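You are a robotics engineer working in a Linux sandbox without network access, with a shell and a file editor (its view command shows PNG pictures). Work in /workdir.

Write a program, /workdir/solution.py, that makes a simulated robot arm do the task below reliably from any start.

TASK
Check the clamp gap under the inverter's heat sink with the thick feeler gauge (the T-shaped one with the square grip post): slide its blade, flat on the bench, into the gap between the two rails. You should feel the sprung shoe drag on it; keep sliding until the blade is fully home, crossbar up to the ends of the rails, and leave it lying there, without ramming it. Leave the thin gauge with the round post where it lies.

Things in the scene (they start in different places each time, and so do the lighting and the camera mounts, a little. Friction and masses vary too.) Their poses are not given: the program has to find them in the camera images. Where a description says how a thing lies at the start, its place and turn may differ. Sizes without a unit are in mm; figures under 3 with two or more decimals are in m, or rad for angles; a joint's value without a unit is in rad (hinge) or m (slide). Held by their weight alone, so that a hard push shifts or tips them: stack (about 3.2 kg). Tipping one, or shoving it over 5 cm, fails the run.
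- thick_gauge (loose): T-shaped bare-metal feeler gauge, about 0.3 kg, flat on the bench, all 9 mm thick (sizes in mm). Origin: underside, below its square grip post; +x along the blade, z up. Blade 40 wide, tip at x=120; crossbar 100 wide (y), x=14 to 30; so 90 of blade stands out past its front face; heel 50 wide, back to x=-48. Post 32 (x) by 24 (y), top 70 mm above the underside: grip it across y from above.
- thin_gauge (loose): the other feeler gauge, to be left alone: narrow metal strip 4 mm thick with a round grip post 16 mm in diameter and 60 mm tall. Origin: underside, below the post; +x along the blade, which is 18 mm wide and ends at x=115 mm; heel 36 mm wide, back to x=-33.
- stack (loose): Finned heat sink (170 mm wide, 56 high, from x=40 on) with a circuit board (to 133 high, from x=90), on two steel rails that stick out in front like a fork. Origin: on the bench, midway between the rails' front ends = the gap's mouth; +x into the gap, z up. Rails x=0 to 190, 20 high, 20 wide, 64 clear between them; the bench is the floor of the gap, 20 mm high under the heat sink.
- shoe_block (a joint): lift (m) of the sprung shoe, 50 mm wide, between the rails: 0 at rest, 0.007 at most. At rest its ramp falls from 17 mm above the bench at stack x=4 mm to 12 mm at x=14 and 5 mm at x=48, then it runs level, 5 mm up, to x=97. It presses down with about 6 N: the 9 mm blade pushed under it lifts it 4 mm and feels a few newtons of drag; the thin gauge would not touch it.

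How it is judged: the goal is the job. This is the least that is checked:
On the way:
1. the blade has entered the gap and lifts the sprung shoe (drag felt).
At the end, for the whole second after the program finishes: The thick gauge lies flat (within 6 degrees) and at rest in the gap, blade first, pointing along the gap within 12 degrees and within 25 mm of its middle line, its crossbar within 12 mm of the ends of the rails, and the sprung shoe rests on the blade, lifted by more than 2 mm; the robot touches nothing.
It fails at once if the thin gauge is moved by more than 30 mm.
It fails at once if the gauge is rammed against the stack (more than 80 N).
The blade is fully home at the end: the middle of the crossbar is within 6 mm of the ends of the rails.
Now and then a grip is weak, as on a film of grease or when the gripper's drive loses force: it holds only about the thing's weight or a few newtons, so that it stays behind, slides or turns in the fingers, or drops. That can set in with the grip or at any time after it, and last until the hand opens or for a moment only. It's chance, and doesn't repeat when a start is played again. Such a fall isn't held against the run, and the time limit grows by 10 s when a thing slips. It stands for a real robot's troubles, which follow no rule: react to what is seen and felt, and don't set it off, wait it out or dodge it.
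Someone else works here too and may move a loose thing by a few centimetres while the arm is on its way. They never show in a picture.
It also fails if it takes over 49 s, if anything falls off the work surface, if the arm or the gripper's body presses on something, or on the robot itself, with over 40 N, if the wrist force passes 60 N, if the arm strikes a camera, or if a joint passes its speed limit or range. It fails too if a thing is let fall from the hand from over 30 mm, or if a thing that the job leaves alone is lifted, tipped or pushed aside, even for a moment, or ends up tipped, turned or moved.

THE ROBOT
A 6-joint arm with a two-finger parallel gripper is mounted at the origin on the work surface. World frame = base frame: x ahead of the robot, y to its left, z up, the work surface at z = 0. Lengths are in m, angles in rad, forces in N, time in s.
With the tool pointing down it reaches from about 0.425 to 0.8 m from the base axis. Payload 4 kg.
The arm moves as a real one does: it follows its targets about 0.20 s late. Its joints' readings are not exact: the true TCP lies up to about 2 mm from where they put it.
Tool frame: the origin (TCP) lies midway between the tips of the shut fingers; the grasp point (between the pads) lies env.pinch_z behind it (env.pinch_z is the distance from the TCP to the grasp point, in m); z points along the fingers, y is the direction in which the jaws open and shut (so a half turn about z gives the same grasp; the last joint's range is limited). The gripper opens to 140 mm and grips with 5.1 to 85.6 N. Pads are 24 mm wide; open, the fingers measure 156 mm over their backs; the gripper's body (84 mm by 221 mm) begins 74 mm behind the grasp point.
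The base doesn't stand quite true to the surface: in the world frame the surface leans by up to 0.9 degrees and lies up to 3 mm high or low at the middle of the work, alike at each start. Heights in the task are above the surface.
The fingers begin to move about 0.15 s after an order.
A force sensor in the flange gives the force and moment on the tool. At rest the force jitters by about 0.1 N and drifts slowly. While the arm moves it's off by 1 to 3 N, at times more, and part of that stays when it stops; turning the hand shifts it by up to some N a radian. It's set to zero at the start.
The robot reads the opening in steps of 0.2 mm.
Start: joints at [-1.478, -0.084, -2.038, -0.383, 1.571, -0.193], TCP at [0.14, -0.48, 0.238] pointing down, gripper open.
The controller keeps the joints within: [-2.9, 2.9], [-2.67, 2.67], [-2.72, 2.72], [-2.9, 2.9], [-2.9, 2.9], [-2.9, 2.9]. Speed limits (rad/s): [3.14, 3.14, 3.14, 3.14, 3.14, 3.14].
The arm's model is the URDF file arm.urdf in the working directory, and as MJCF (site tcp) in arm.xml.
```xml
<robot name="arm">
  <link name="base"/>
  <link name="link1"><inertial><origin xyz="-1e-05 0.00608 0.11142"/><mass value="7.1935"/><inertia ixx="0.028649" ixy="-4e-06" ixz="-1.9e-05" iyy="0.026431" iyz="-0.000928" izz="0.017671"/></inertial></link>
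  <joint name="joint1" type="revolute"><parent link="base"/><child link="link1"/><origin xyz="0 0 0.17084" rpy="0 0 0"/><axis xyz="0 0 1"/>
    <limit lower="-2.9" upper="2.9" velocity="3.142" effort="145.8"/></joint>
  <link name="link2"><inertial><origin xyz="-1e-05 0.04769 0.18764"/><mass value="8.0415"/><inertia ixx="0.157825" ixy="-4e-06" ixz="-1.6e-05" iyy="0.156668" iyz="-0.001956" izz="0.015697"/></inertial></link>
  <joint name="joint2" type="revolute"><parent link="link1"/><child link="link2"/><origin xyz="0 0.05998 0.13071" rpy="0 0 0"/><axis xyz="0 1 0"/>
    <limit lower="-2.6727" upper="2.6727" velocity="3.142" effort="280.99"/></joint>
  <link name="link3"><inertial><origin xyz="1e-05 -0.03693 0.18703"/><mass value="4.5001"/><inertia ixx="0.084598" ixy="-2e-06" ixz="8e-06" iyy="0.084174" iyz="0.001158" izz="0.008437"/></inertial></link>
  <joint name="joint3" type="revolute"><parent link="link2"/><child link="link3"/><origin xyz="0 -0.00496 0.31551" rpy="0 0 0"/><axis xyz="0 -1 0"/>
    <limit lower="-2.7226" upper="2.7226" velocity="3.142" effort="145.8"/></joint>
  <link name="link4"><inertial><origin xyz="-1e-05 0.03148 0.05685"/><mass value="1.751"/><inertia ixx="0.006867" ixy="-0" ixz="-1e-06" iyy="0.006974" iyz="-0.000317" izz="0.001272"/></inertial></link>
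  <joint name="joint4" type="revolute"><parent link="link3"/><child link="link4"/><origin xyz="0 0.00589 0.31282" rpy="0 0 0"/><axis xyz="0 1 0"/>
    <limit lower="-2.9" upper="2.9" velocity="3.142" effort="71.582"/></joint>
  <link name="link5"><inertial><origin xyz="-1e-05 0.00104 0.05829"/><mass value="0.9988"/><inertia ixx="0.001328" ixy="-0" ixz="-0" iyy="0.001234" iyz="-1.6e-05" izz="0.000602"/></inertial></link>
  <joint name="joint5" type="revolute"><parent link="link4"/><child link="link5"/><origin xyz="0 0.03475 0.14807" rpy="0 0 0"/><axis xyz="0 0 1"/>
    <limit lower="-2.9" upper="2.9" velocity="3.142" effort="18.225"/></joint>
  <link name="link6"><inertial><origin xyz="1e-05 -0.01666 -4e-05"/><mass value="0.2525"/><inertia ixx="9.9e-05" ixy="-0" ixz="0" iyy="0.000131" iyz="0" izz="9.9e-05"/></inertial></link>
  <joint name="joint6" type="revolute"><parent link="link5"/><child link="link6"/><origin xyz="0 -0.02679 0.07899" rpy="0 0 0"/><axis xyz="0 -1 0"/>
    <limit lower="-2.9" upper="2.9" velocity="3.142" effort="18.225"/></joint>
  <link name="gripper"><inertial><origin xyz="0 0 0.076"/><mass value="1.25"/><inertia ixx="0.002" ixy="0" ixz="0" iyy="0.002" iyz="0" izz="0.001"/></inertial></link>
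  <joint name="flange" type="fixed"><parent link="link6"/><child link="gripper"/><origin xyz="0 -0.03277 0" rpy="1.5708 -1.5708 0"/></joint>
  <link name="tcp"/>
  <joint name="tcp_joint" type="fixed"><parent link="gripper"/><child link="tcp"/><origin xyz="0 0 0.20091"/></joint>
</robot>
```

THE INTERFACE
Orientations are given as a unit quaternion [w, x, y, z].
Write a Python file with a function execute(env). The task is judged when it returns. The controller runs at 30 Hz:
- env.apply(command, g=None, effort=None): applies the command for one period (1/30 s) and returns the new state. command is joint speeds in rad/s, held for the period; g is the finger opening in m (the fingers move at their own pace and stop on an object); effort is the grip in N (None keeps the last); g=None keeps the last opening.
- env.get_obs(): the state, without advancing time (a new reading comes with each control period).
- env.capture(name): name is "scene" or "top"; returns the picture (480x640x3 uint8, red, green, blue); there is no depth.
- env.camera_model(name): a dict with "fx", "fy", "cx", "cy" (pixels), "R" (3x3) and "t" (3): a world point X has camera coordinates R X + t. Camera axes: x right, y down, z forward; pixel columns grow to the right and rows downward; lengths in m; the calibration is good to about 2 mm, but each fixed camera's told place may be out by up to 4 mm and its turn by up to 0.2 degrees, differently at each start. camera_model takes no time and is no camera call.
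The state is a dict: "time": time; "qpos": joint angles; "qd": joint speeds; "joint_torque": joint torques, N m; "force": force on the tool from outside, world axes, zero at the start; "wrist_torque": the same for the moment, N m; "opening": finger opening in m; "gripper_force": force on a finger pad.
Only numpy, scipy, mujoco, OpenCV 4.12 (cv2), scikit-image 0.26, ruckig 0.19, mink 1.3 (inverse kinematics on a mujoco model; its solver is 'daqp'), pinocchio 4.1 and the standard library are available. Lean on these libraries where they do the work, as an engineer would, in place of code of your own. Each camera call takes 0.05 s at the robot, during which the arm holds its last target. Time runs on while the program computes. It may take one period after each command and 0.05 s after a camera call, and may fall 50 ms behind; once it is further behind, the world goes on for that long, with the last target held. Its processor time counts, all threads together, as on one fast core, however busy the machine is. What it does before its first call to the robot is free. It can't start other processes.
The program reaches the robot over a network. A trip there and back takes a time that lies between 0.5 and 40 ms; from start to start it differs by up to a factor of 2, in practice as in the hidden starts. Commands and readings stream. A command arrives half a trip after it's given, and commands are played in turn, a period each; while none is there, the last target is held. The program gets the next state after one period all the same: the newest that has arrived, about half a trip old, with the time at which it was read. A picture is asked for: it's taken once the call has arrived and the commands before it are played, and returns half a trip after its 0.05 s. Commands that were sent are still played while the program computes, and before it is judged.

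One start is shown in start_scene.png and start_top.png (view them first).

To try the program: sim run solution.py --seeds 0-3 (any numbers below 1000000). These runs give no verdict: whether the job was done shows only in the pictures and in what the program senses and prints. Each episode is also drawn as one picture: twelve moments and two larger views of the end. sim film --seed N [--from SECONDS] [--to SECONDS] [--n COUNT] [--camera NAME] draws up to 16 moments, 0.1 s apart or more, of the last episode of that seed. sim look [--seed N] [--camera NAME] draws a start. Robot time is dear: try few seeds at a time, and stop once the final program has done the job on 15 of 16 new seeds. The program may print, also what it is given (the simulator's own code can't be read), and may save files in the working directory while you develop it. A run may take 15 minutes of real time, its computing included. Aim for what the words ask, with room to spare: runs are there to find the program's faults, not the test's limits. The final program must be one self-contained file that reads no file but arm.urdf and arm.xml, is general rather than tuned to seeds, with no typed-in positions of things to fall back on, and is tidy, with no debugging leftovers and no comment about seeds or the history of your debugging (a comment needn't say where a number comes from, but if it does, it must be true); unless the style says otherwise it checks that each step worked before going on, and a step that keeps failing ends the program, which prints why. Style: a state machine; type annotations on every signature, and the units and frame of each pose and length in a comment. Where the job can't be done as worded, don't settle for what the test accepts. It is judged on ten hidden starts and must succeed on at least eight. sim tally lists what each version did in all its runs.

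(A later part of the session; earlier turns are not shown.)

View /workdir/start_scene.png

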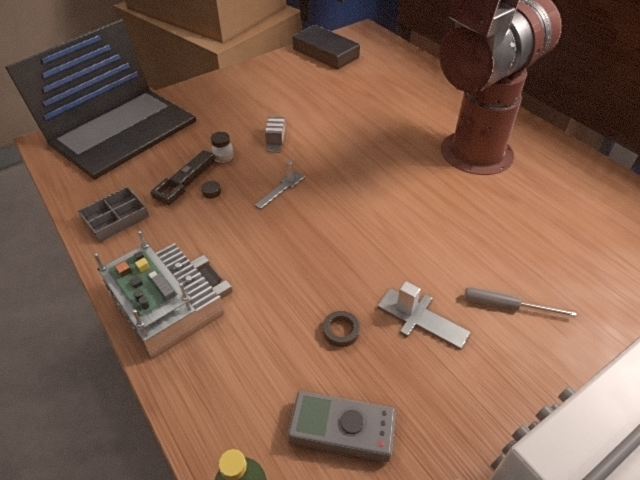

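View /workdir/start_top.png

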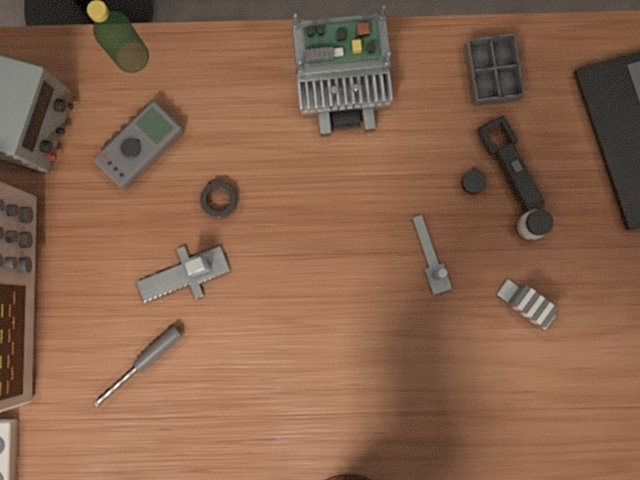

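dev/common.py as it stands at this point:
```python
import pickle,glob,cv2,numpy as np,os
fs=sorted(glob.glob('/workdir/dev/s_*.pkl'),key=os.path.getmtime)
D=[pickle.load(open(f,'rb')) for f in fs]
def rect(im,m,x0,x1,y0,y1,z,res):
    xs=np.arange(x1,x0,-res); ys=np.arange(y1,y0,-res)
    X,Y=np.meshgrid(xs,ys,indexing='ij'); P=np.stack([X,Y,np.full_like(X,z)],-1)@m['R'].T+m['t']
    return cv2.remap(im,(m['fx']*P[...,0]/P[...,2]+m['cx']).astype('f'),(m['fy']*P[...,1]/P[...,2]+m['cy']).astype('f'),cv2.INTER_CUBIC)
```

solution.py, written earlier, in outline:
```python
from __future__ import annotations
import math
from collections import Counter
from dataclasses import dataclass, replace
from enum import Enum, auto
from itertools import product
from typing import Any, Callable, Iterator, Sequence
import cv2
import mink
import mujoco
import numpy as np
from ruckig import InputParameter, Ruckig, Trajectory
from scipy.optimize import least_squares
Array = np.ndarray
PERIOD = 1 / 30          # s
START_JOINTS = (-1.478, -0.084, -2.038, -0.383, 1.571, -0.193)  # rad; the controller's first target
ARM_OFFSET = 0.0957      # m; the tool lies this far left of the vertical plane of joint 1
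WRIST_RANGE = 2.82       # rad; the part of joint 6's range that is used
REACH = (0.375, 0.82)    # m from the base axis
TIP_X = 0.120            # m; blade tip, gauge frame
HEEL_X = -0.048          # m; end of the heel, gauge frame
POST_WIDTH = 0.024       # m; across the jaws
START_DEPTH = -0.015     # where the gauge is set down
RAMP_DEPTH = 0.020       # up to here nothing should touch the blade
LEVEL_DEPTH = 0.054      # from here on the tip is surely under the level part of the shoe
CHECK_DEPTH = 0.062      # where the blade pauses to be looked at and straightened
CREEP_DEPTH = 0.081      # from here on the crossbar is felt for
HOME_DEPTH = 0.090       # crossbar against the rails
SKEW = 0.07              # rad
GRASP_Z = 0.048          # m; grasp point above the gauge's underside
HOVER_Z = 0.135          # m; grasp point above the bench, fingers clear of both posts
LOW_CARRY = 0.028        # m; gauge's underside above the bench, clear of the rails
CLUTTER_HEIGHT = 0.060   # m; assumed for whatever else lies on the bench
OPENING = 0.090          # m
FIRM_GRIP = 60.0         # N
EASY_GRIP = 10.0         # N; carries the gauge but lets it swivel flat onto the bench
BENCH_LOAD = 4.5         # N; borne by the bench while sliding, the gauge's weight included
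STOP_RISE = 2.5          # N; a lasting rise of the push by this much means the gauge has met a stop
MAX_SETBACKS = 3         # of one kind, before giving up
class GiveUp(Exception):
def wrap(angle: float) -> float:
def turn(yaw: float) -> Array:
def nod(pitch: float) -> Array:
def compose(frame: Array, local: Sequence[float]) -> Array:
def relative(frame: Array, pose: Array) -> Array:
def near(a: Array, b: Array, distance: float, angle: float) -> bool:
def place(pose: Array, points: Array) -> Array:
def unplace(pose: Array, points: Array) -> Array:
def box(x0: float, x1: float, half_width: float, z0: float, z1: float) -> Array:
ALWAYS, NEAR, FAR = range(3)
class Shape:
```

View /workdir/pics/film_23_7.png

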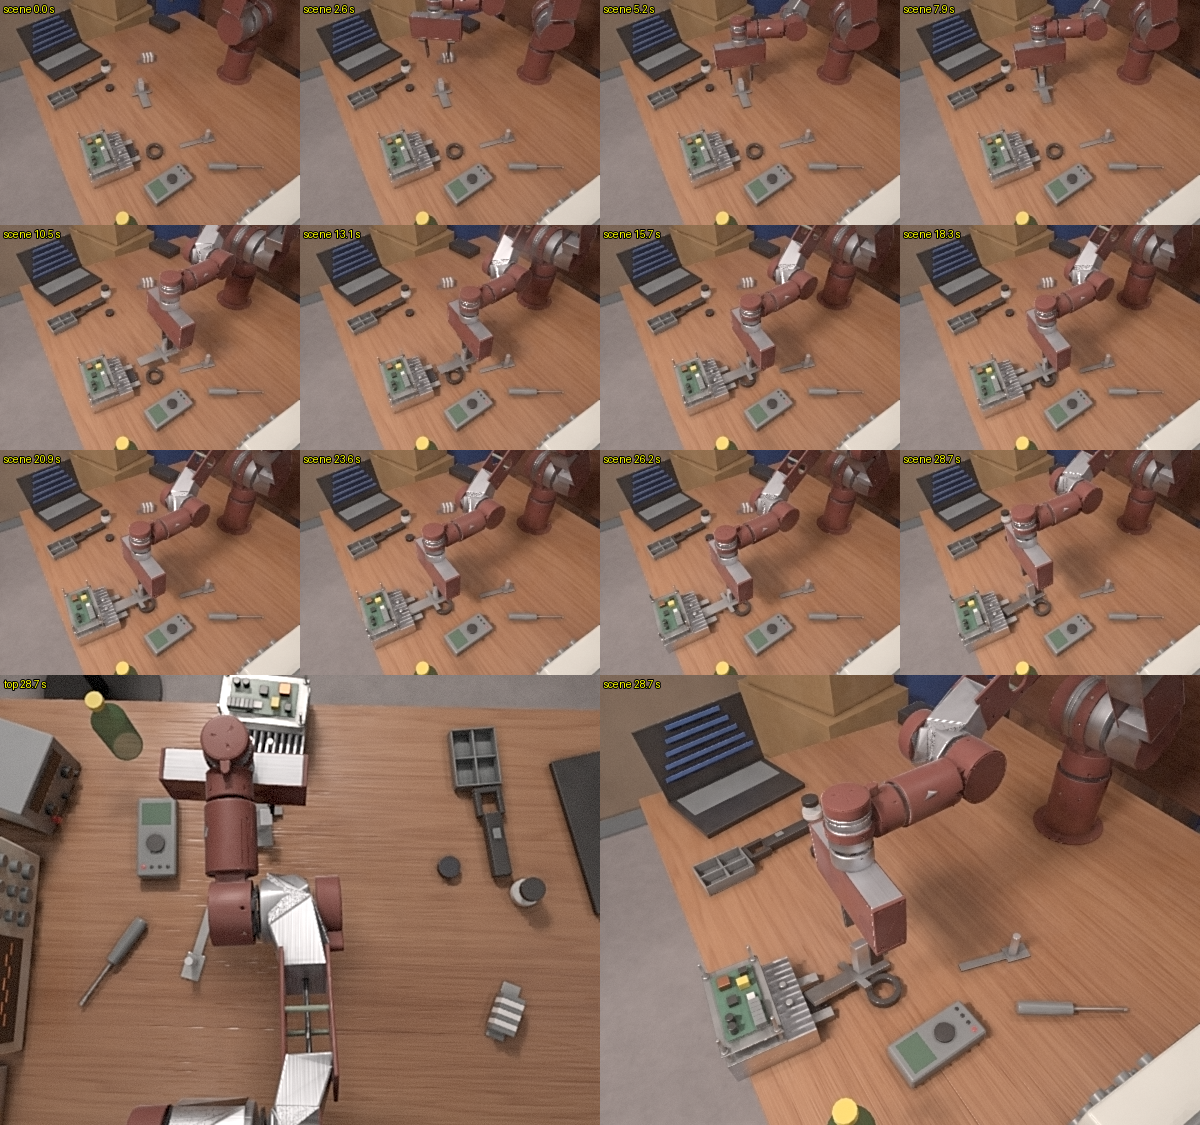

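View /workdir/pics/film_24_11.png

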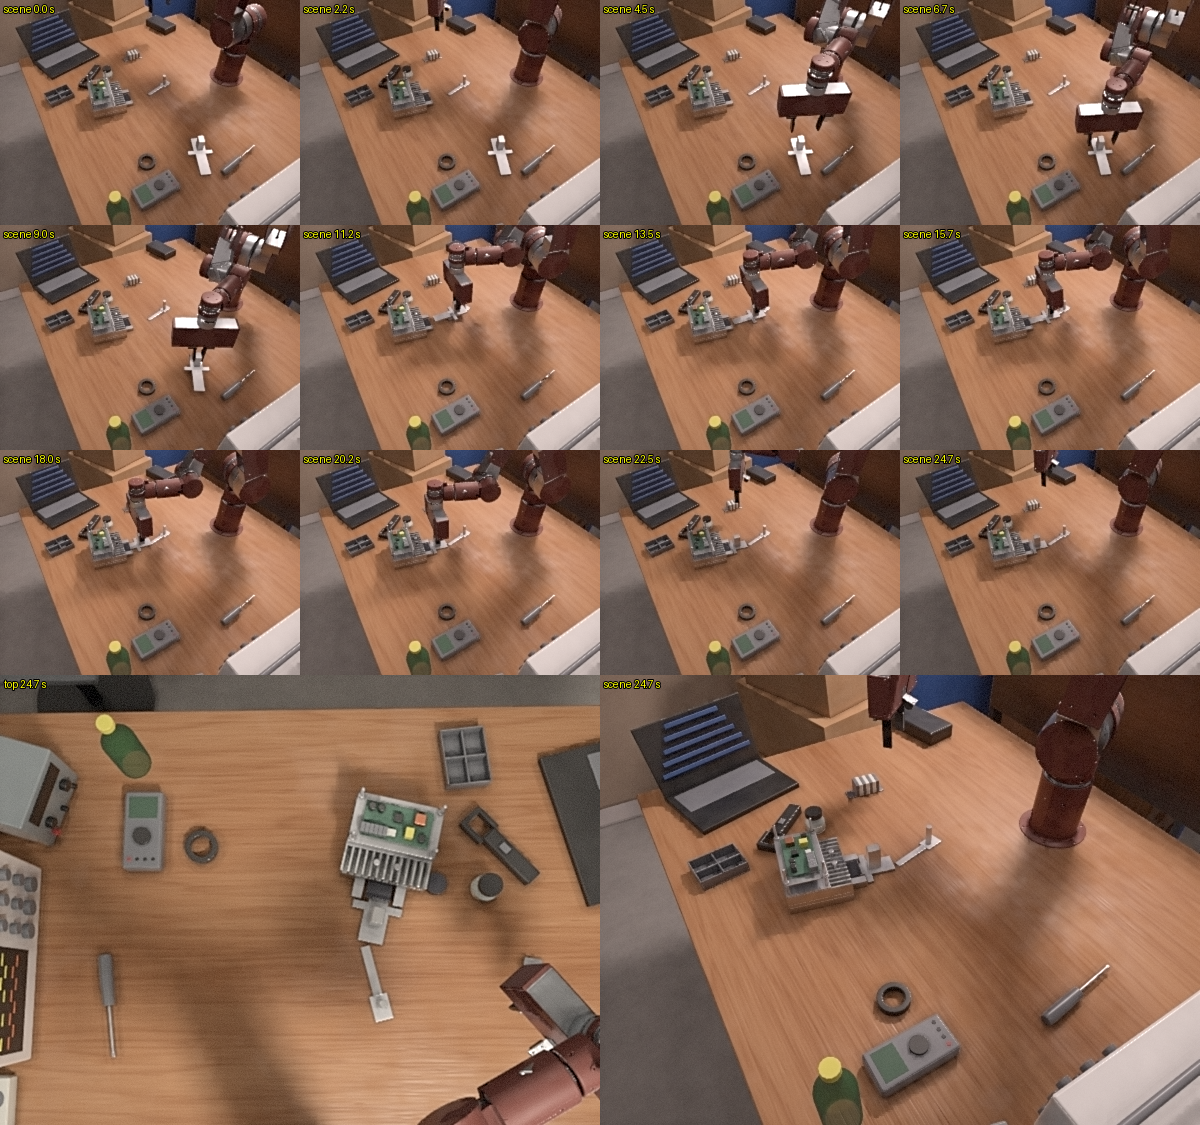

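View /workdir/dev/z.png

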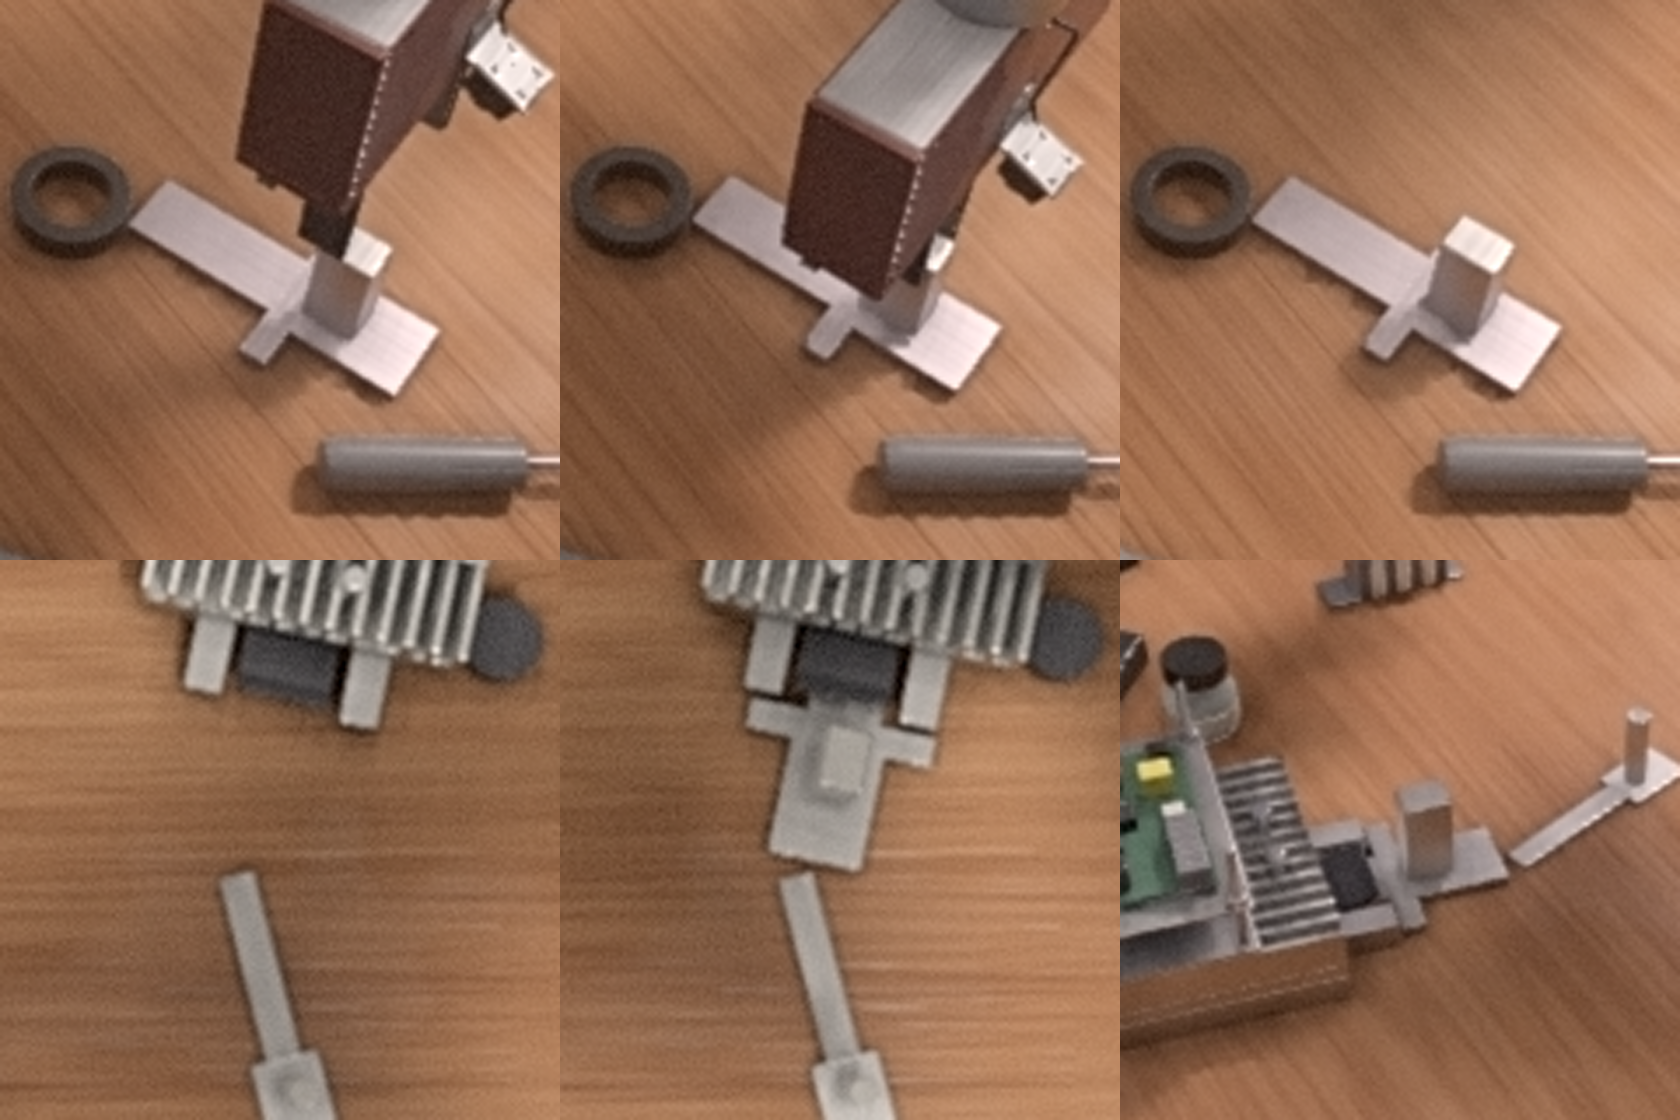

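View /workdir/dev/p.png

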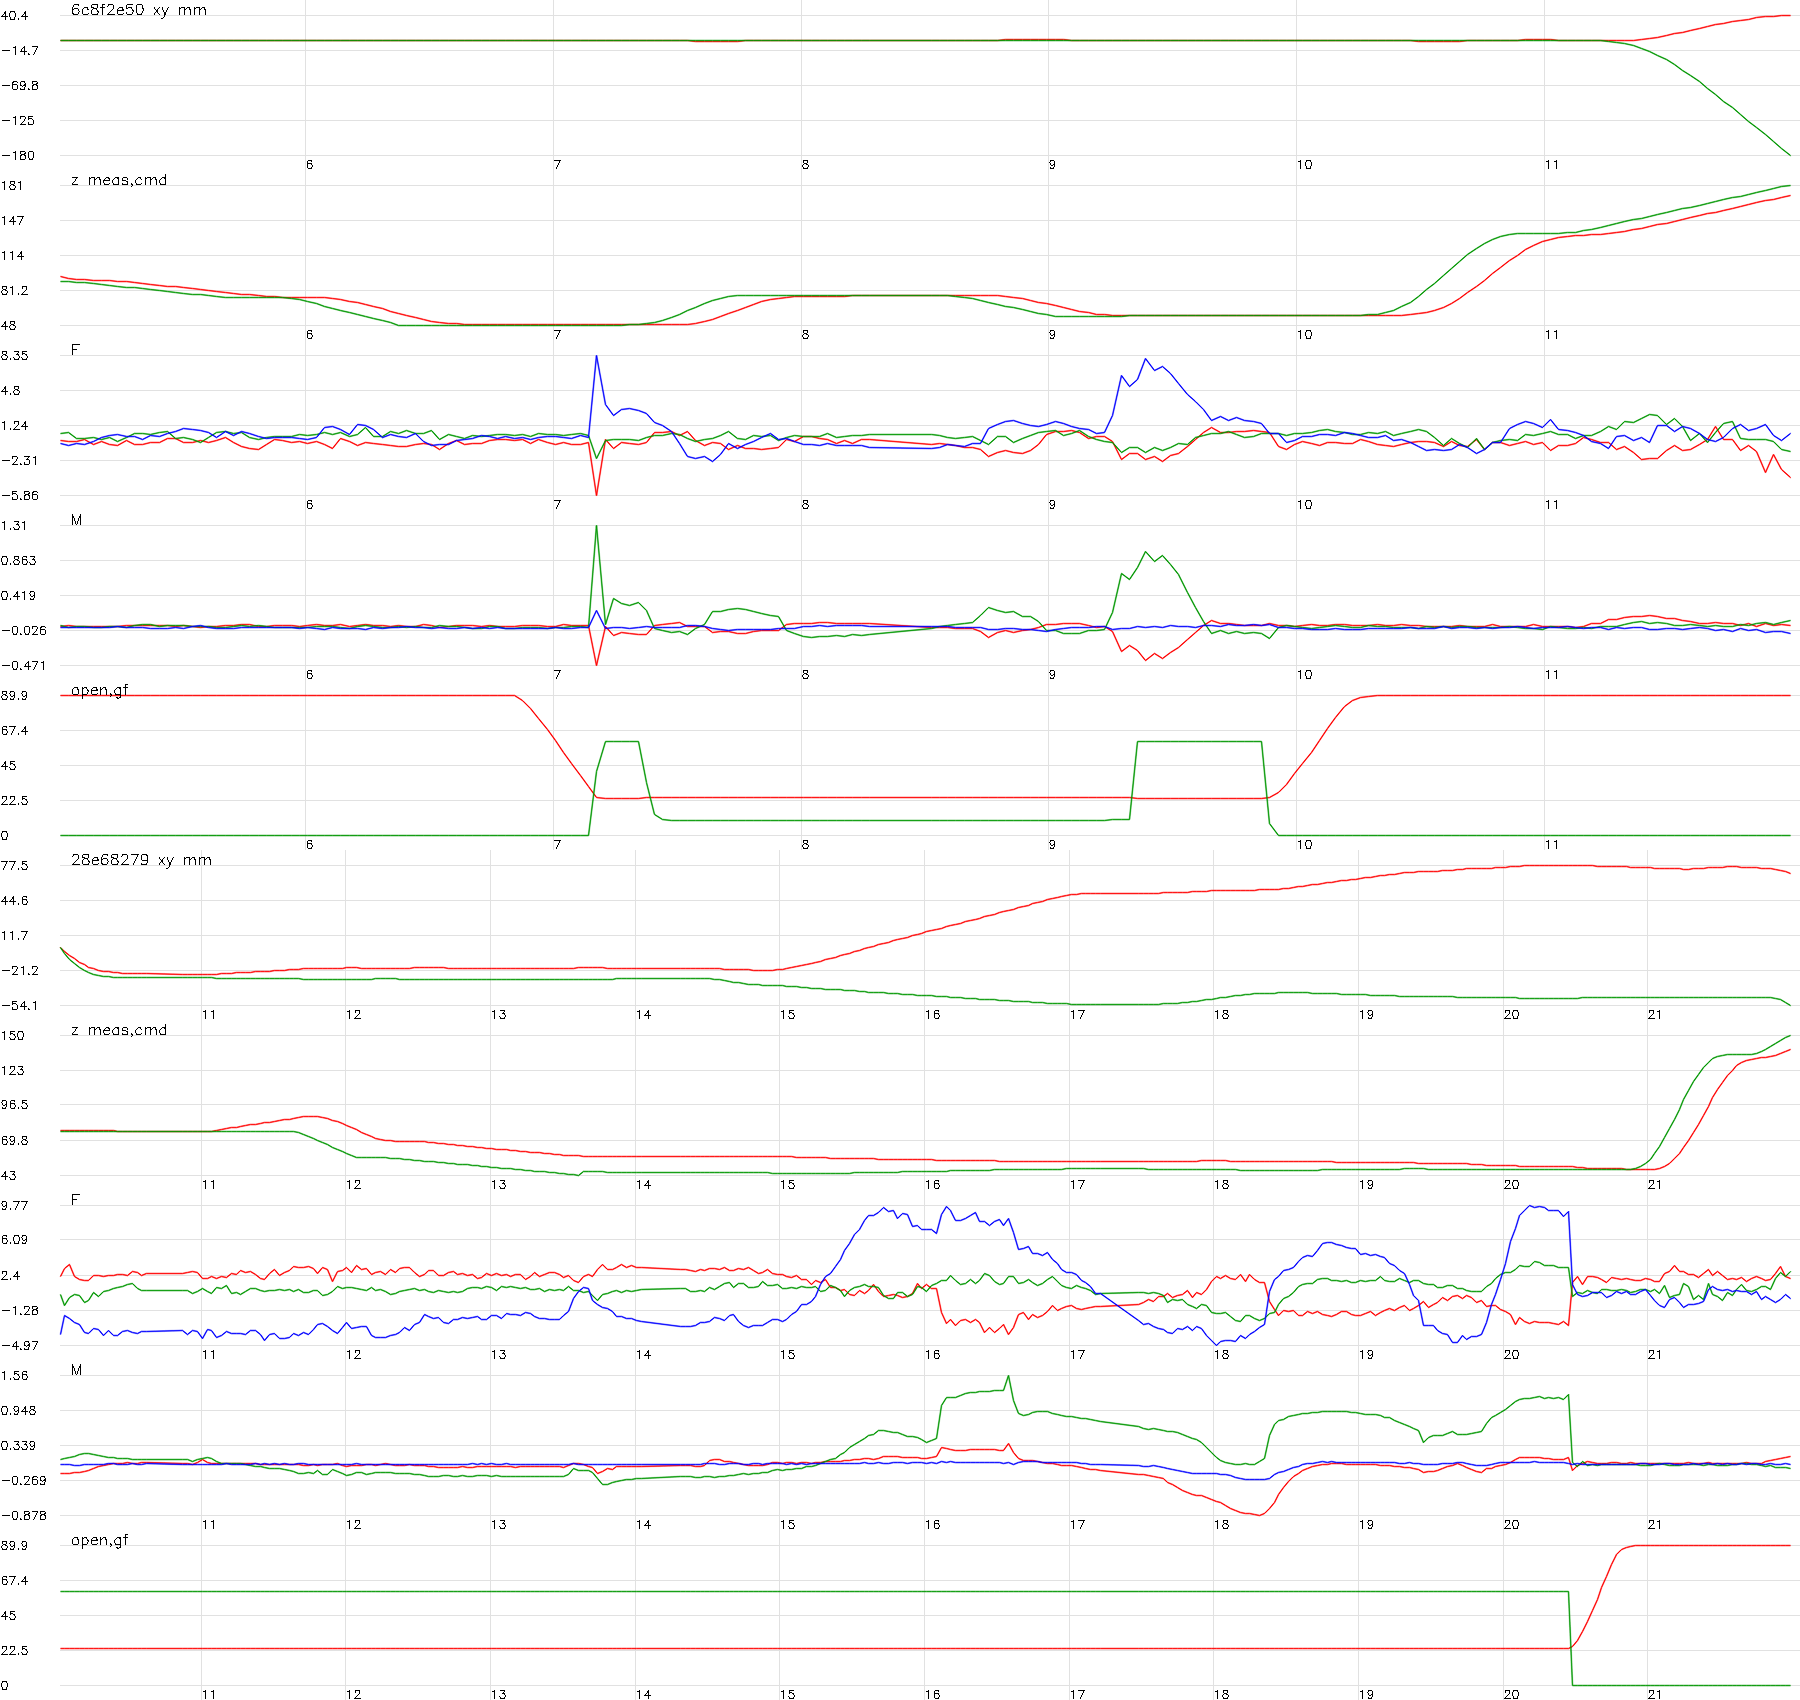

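```bash
cd /workdir; for s in $(seq 0 10) $(seq 59 200); do p=$(sim look --seed $s --camera top | awk '{print $2}'); mv $p dev/looks/t_$s.png; done
cat > dev/t4.py <<'E'
import sys; sys.path.insert(0,'/workdir')
from common import *; from solution import *
m=D[4]['top_m']; rows=[]; ims=[]
for s in range(201):
    im=cv2.imread(f'dev/looks/t_{s}.png')[:,:,::-1]; v=View(im,m); F=[]; w=v.wood; sol=[]
    for sh in (STACK,THICK,THIN):
        w=v.without(sol); p=search(v,w,sh,np.array([.49,0,0]),.48,np.pi); r=sh.seen_from(unplace(p,v.position)); f=refine(v,w,r,search(v,w,r,p,.02,.1)); F.append(f); sol+=sh.at(f.pose)
    w=v.without(sol,4); X,Y=np.meshgrid(np.arange(-.19,0,.002),np.arange(-.09,.09,.002),indexing='ij')
    z=v.sample(w,place(F[0].pose,np.stack([X,Y,X*0+.012],-1)))<.4*np.nanmedian(w)
    z=cv2.morphologyEx(z.astype('uint8'),cv2.MORPH_OPEN,np.ones((3,3)))>0
    clr=(np.abs(Y)-np.where(X>-.125,.05,.025))[z].min() if z.any() else 1
    t=unplace(F[0].pose,place(F[2].pose,THIN.points)); tin=((t[:,0]>-.19)&(abs(t[:,1])<np.where(t[:,0]>-.13,.06,.035))).any()
    dead=abs(wrist_angle(F[1].pose))>WRIST_RANGE
    if min(f.match for f in F)<.6 or clr<.015 or tin or dead: print(s,['%.2f'%f.match for f in F],'clr %.0f'%(clr*1e3),'thin'*int(tin),'dead'*int(dead))
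    if clr<.015:
        X,Y=np.meshgrid(np.arange(.1,-.25,-.001),np.arange(.15,-.15,-.001),indexing='ij'); o=cv2.remap(im[:,:,::-1].copy(),v.pixels(place(F[0].pose,np.stack([X,Y,X*0+.012],-1))),None,1); cv2.putText(o,str(s),(5,340),0,1,(255,255,255),2); cv2.rectangle(o,(100,100),(200,225),(0,255,0)); ims.append(o)
    rows.append([*F[0].pose,np.hypot(*F[1].pose[:2])])
rows=np.array(rows); print(rows.min(0),rows.max(0),np.sort(rows[:,0])[:8])
while len(ims)%6: ims.append(ims[0]*0)
cv2.imwrite('dev/z.png',np.vstack([np.hstack(ims[i:i+6]) for i in range(0,len(ims),6)]))
E
python dev/t4.py
```

View /workdir/dev/z.png

```text
7 ['0.97', '1.00', '1.00'] clr -44  
11 ['0.93', '0.92', '1.00'] clr 1000 thin 
13 ['1.00', '1.00', '1.00'] clr 1000  dead
26 ['1.00', '1.00', '0.96'] clr 1000  dead
35 ['0.79', '1.00', '0.98'] clr 1000 thin 
39 ['1.00', '1.00', '1.00'] clr 1000  dead
48 ['0.79', '1.00', '0.98'] clr 1000  dead
49 ['0.97', '0.94', '1.00'] clr 1000 thin 
52 ['0.97', '1.00', '1.00'] clr 6  
56 ['1.00', '1.00', '1.00'] clr 1000  dead
67 ['0.97', '1.00', '1.00'] clr 4  dead
71 ['0.99', '1.00', '1.00'] clr 1000  dead
76 ['0.56', '1.00', '0.96'] clr 6  
81 ['1.00', '1.00', '1.00'] clr 1000  dead
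88 ['0.99', '1.00', '1.00'] clr 1000 thin 
97 ['0.78', '1.00', '1.00'] clr 1000  dead
102 ['0.90', '1.00', '0.96'] clr -40  
106 ['0.93', '1.00', '1.00'] clr 8  
111 ['0.97', '1.00', '1.00'] clr 1000 thin 
115 ['0.64', '1.00', '0.96'] clr 1000 thin 
116 ['0.58', '1.00', '0.96'] clr 1000  
118 ['0.99', '1.00', '1.00'] clr 1000  dead
119 ['0.57', '1.00', '0.96'] clr 1000  
128 ['1.00', '1.00', '1.00'] clr 1000  dead
131 ['0.96', '1.00', '1.00'] clr 1000  dead
136 ['0.83', '1.00', '1.00'] clr 1000  dead
137 ['0.99', '1.00', '1.00'] clr 22 thin 
142 ['0.60', '1.00', '1.00'] clr 1000  
152 ['1.00', '1.00', '1.00'] clr 1000  dead
161 ['0.99', '1.00', '1.00'] clr 1000  dead
173 ['0.94', '1.00', '1.00'] clr 1000 thin 
175 ['0.99', '1.00', '1.00'] clr 1000  dead
182 ['0.81', '1.00', '1.00'] clr 1000  dead
187 ['0.50', '1.00', '0.92'] clr 24  
189 ['0.61', '0.92', '1.00'] clr 1000  dead
196 ['0.96', '1.00', '1.00'] clr -22 thin 
198 ['0.91', '1.00', '0.98'] clr 1000  dead
[ 0.51924018 -0.15550443 -0.27093684  0.40206901] [0.72797141 0.14395761 0.2513994  0.71193328] [0.51924018 0.52174275 0.52922165 0.54058196 0.54417675 0.54485593
 0.54531992 0.55040807]
```

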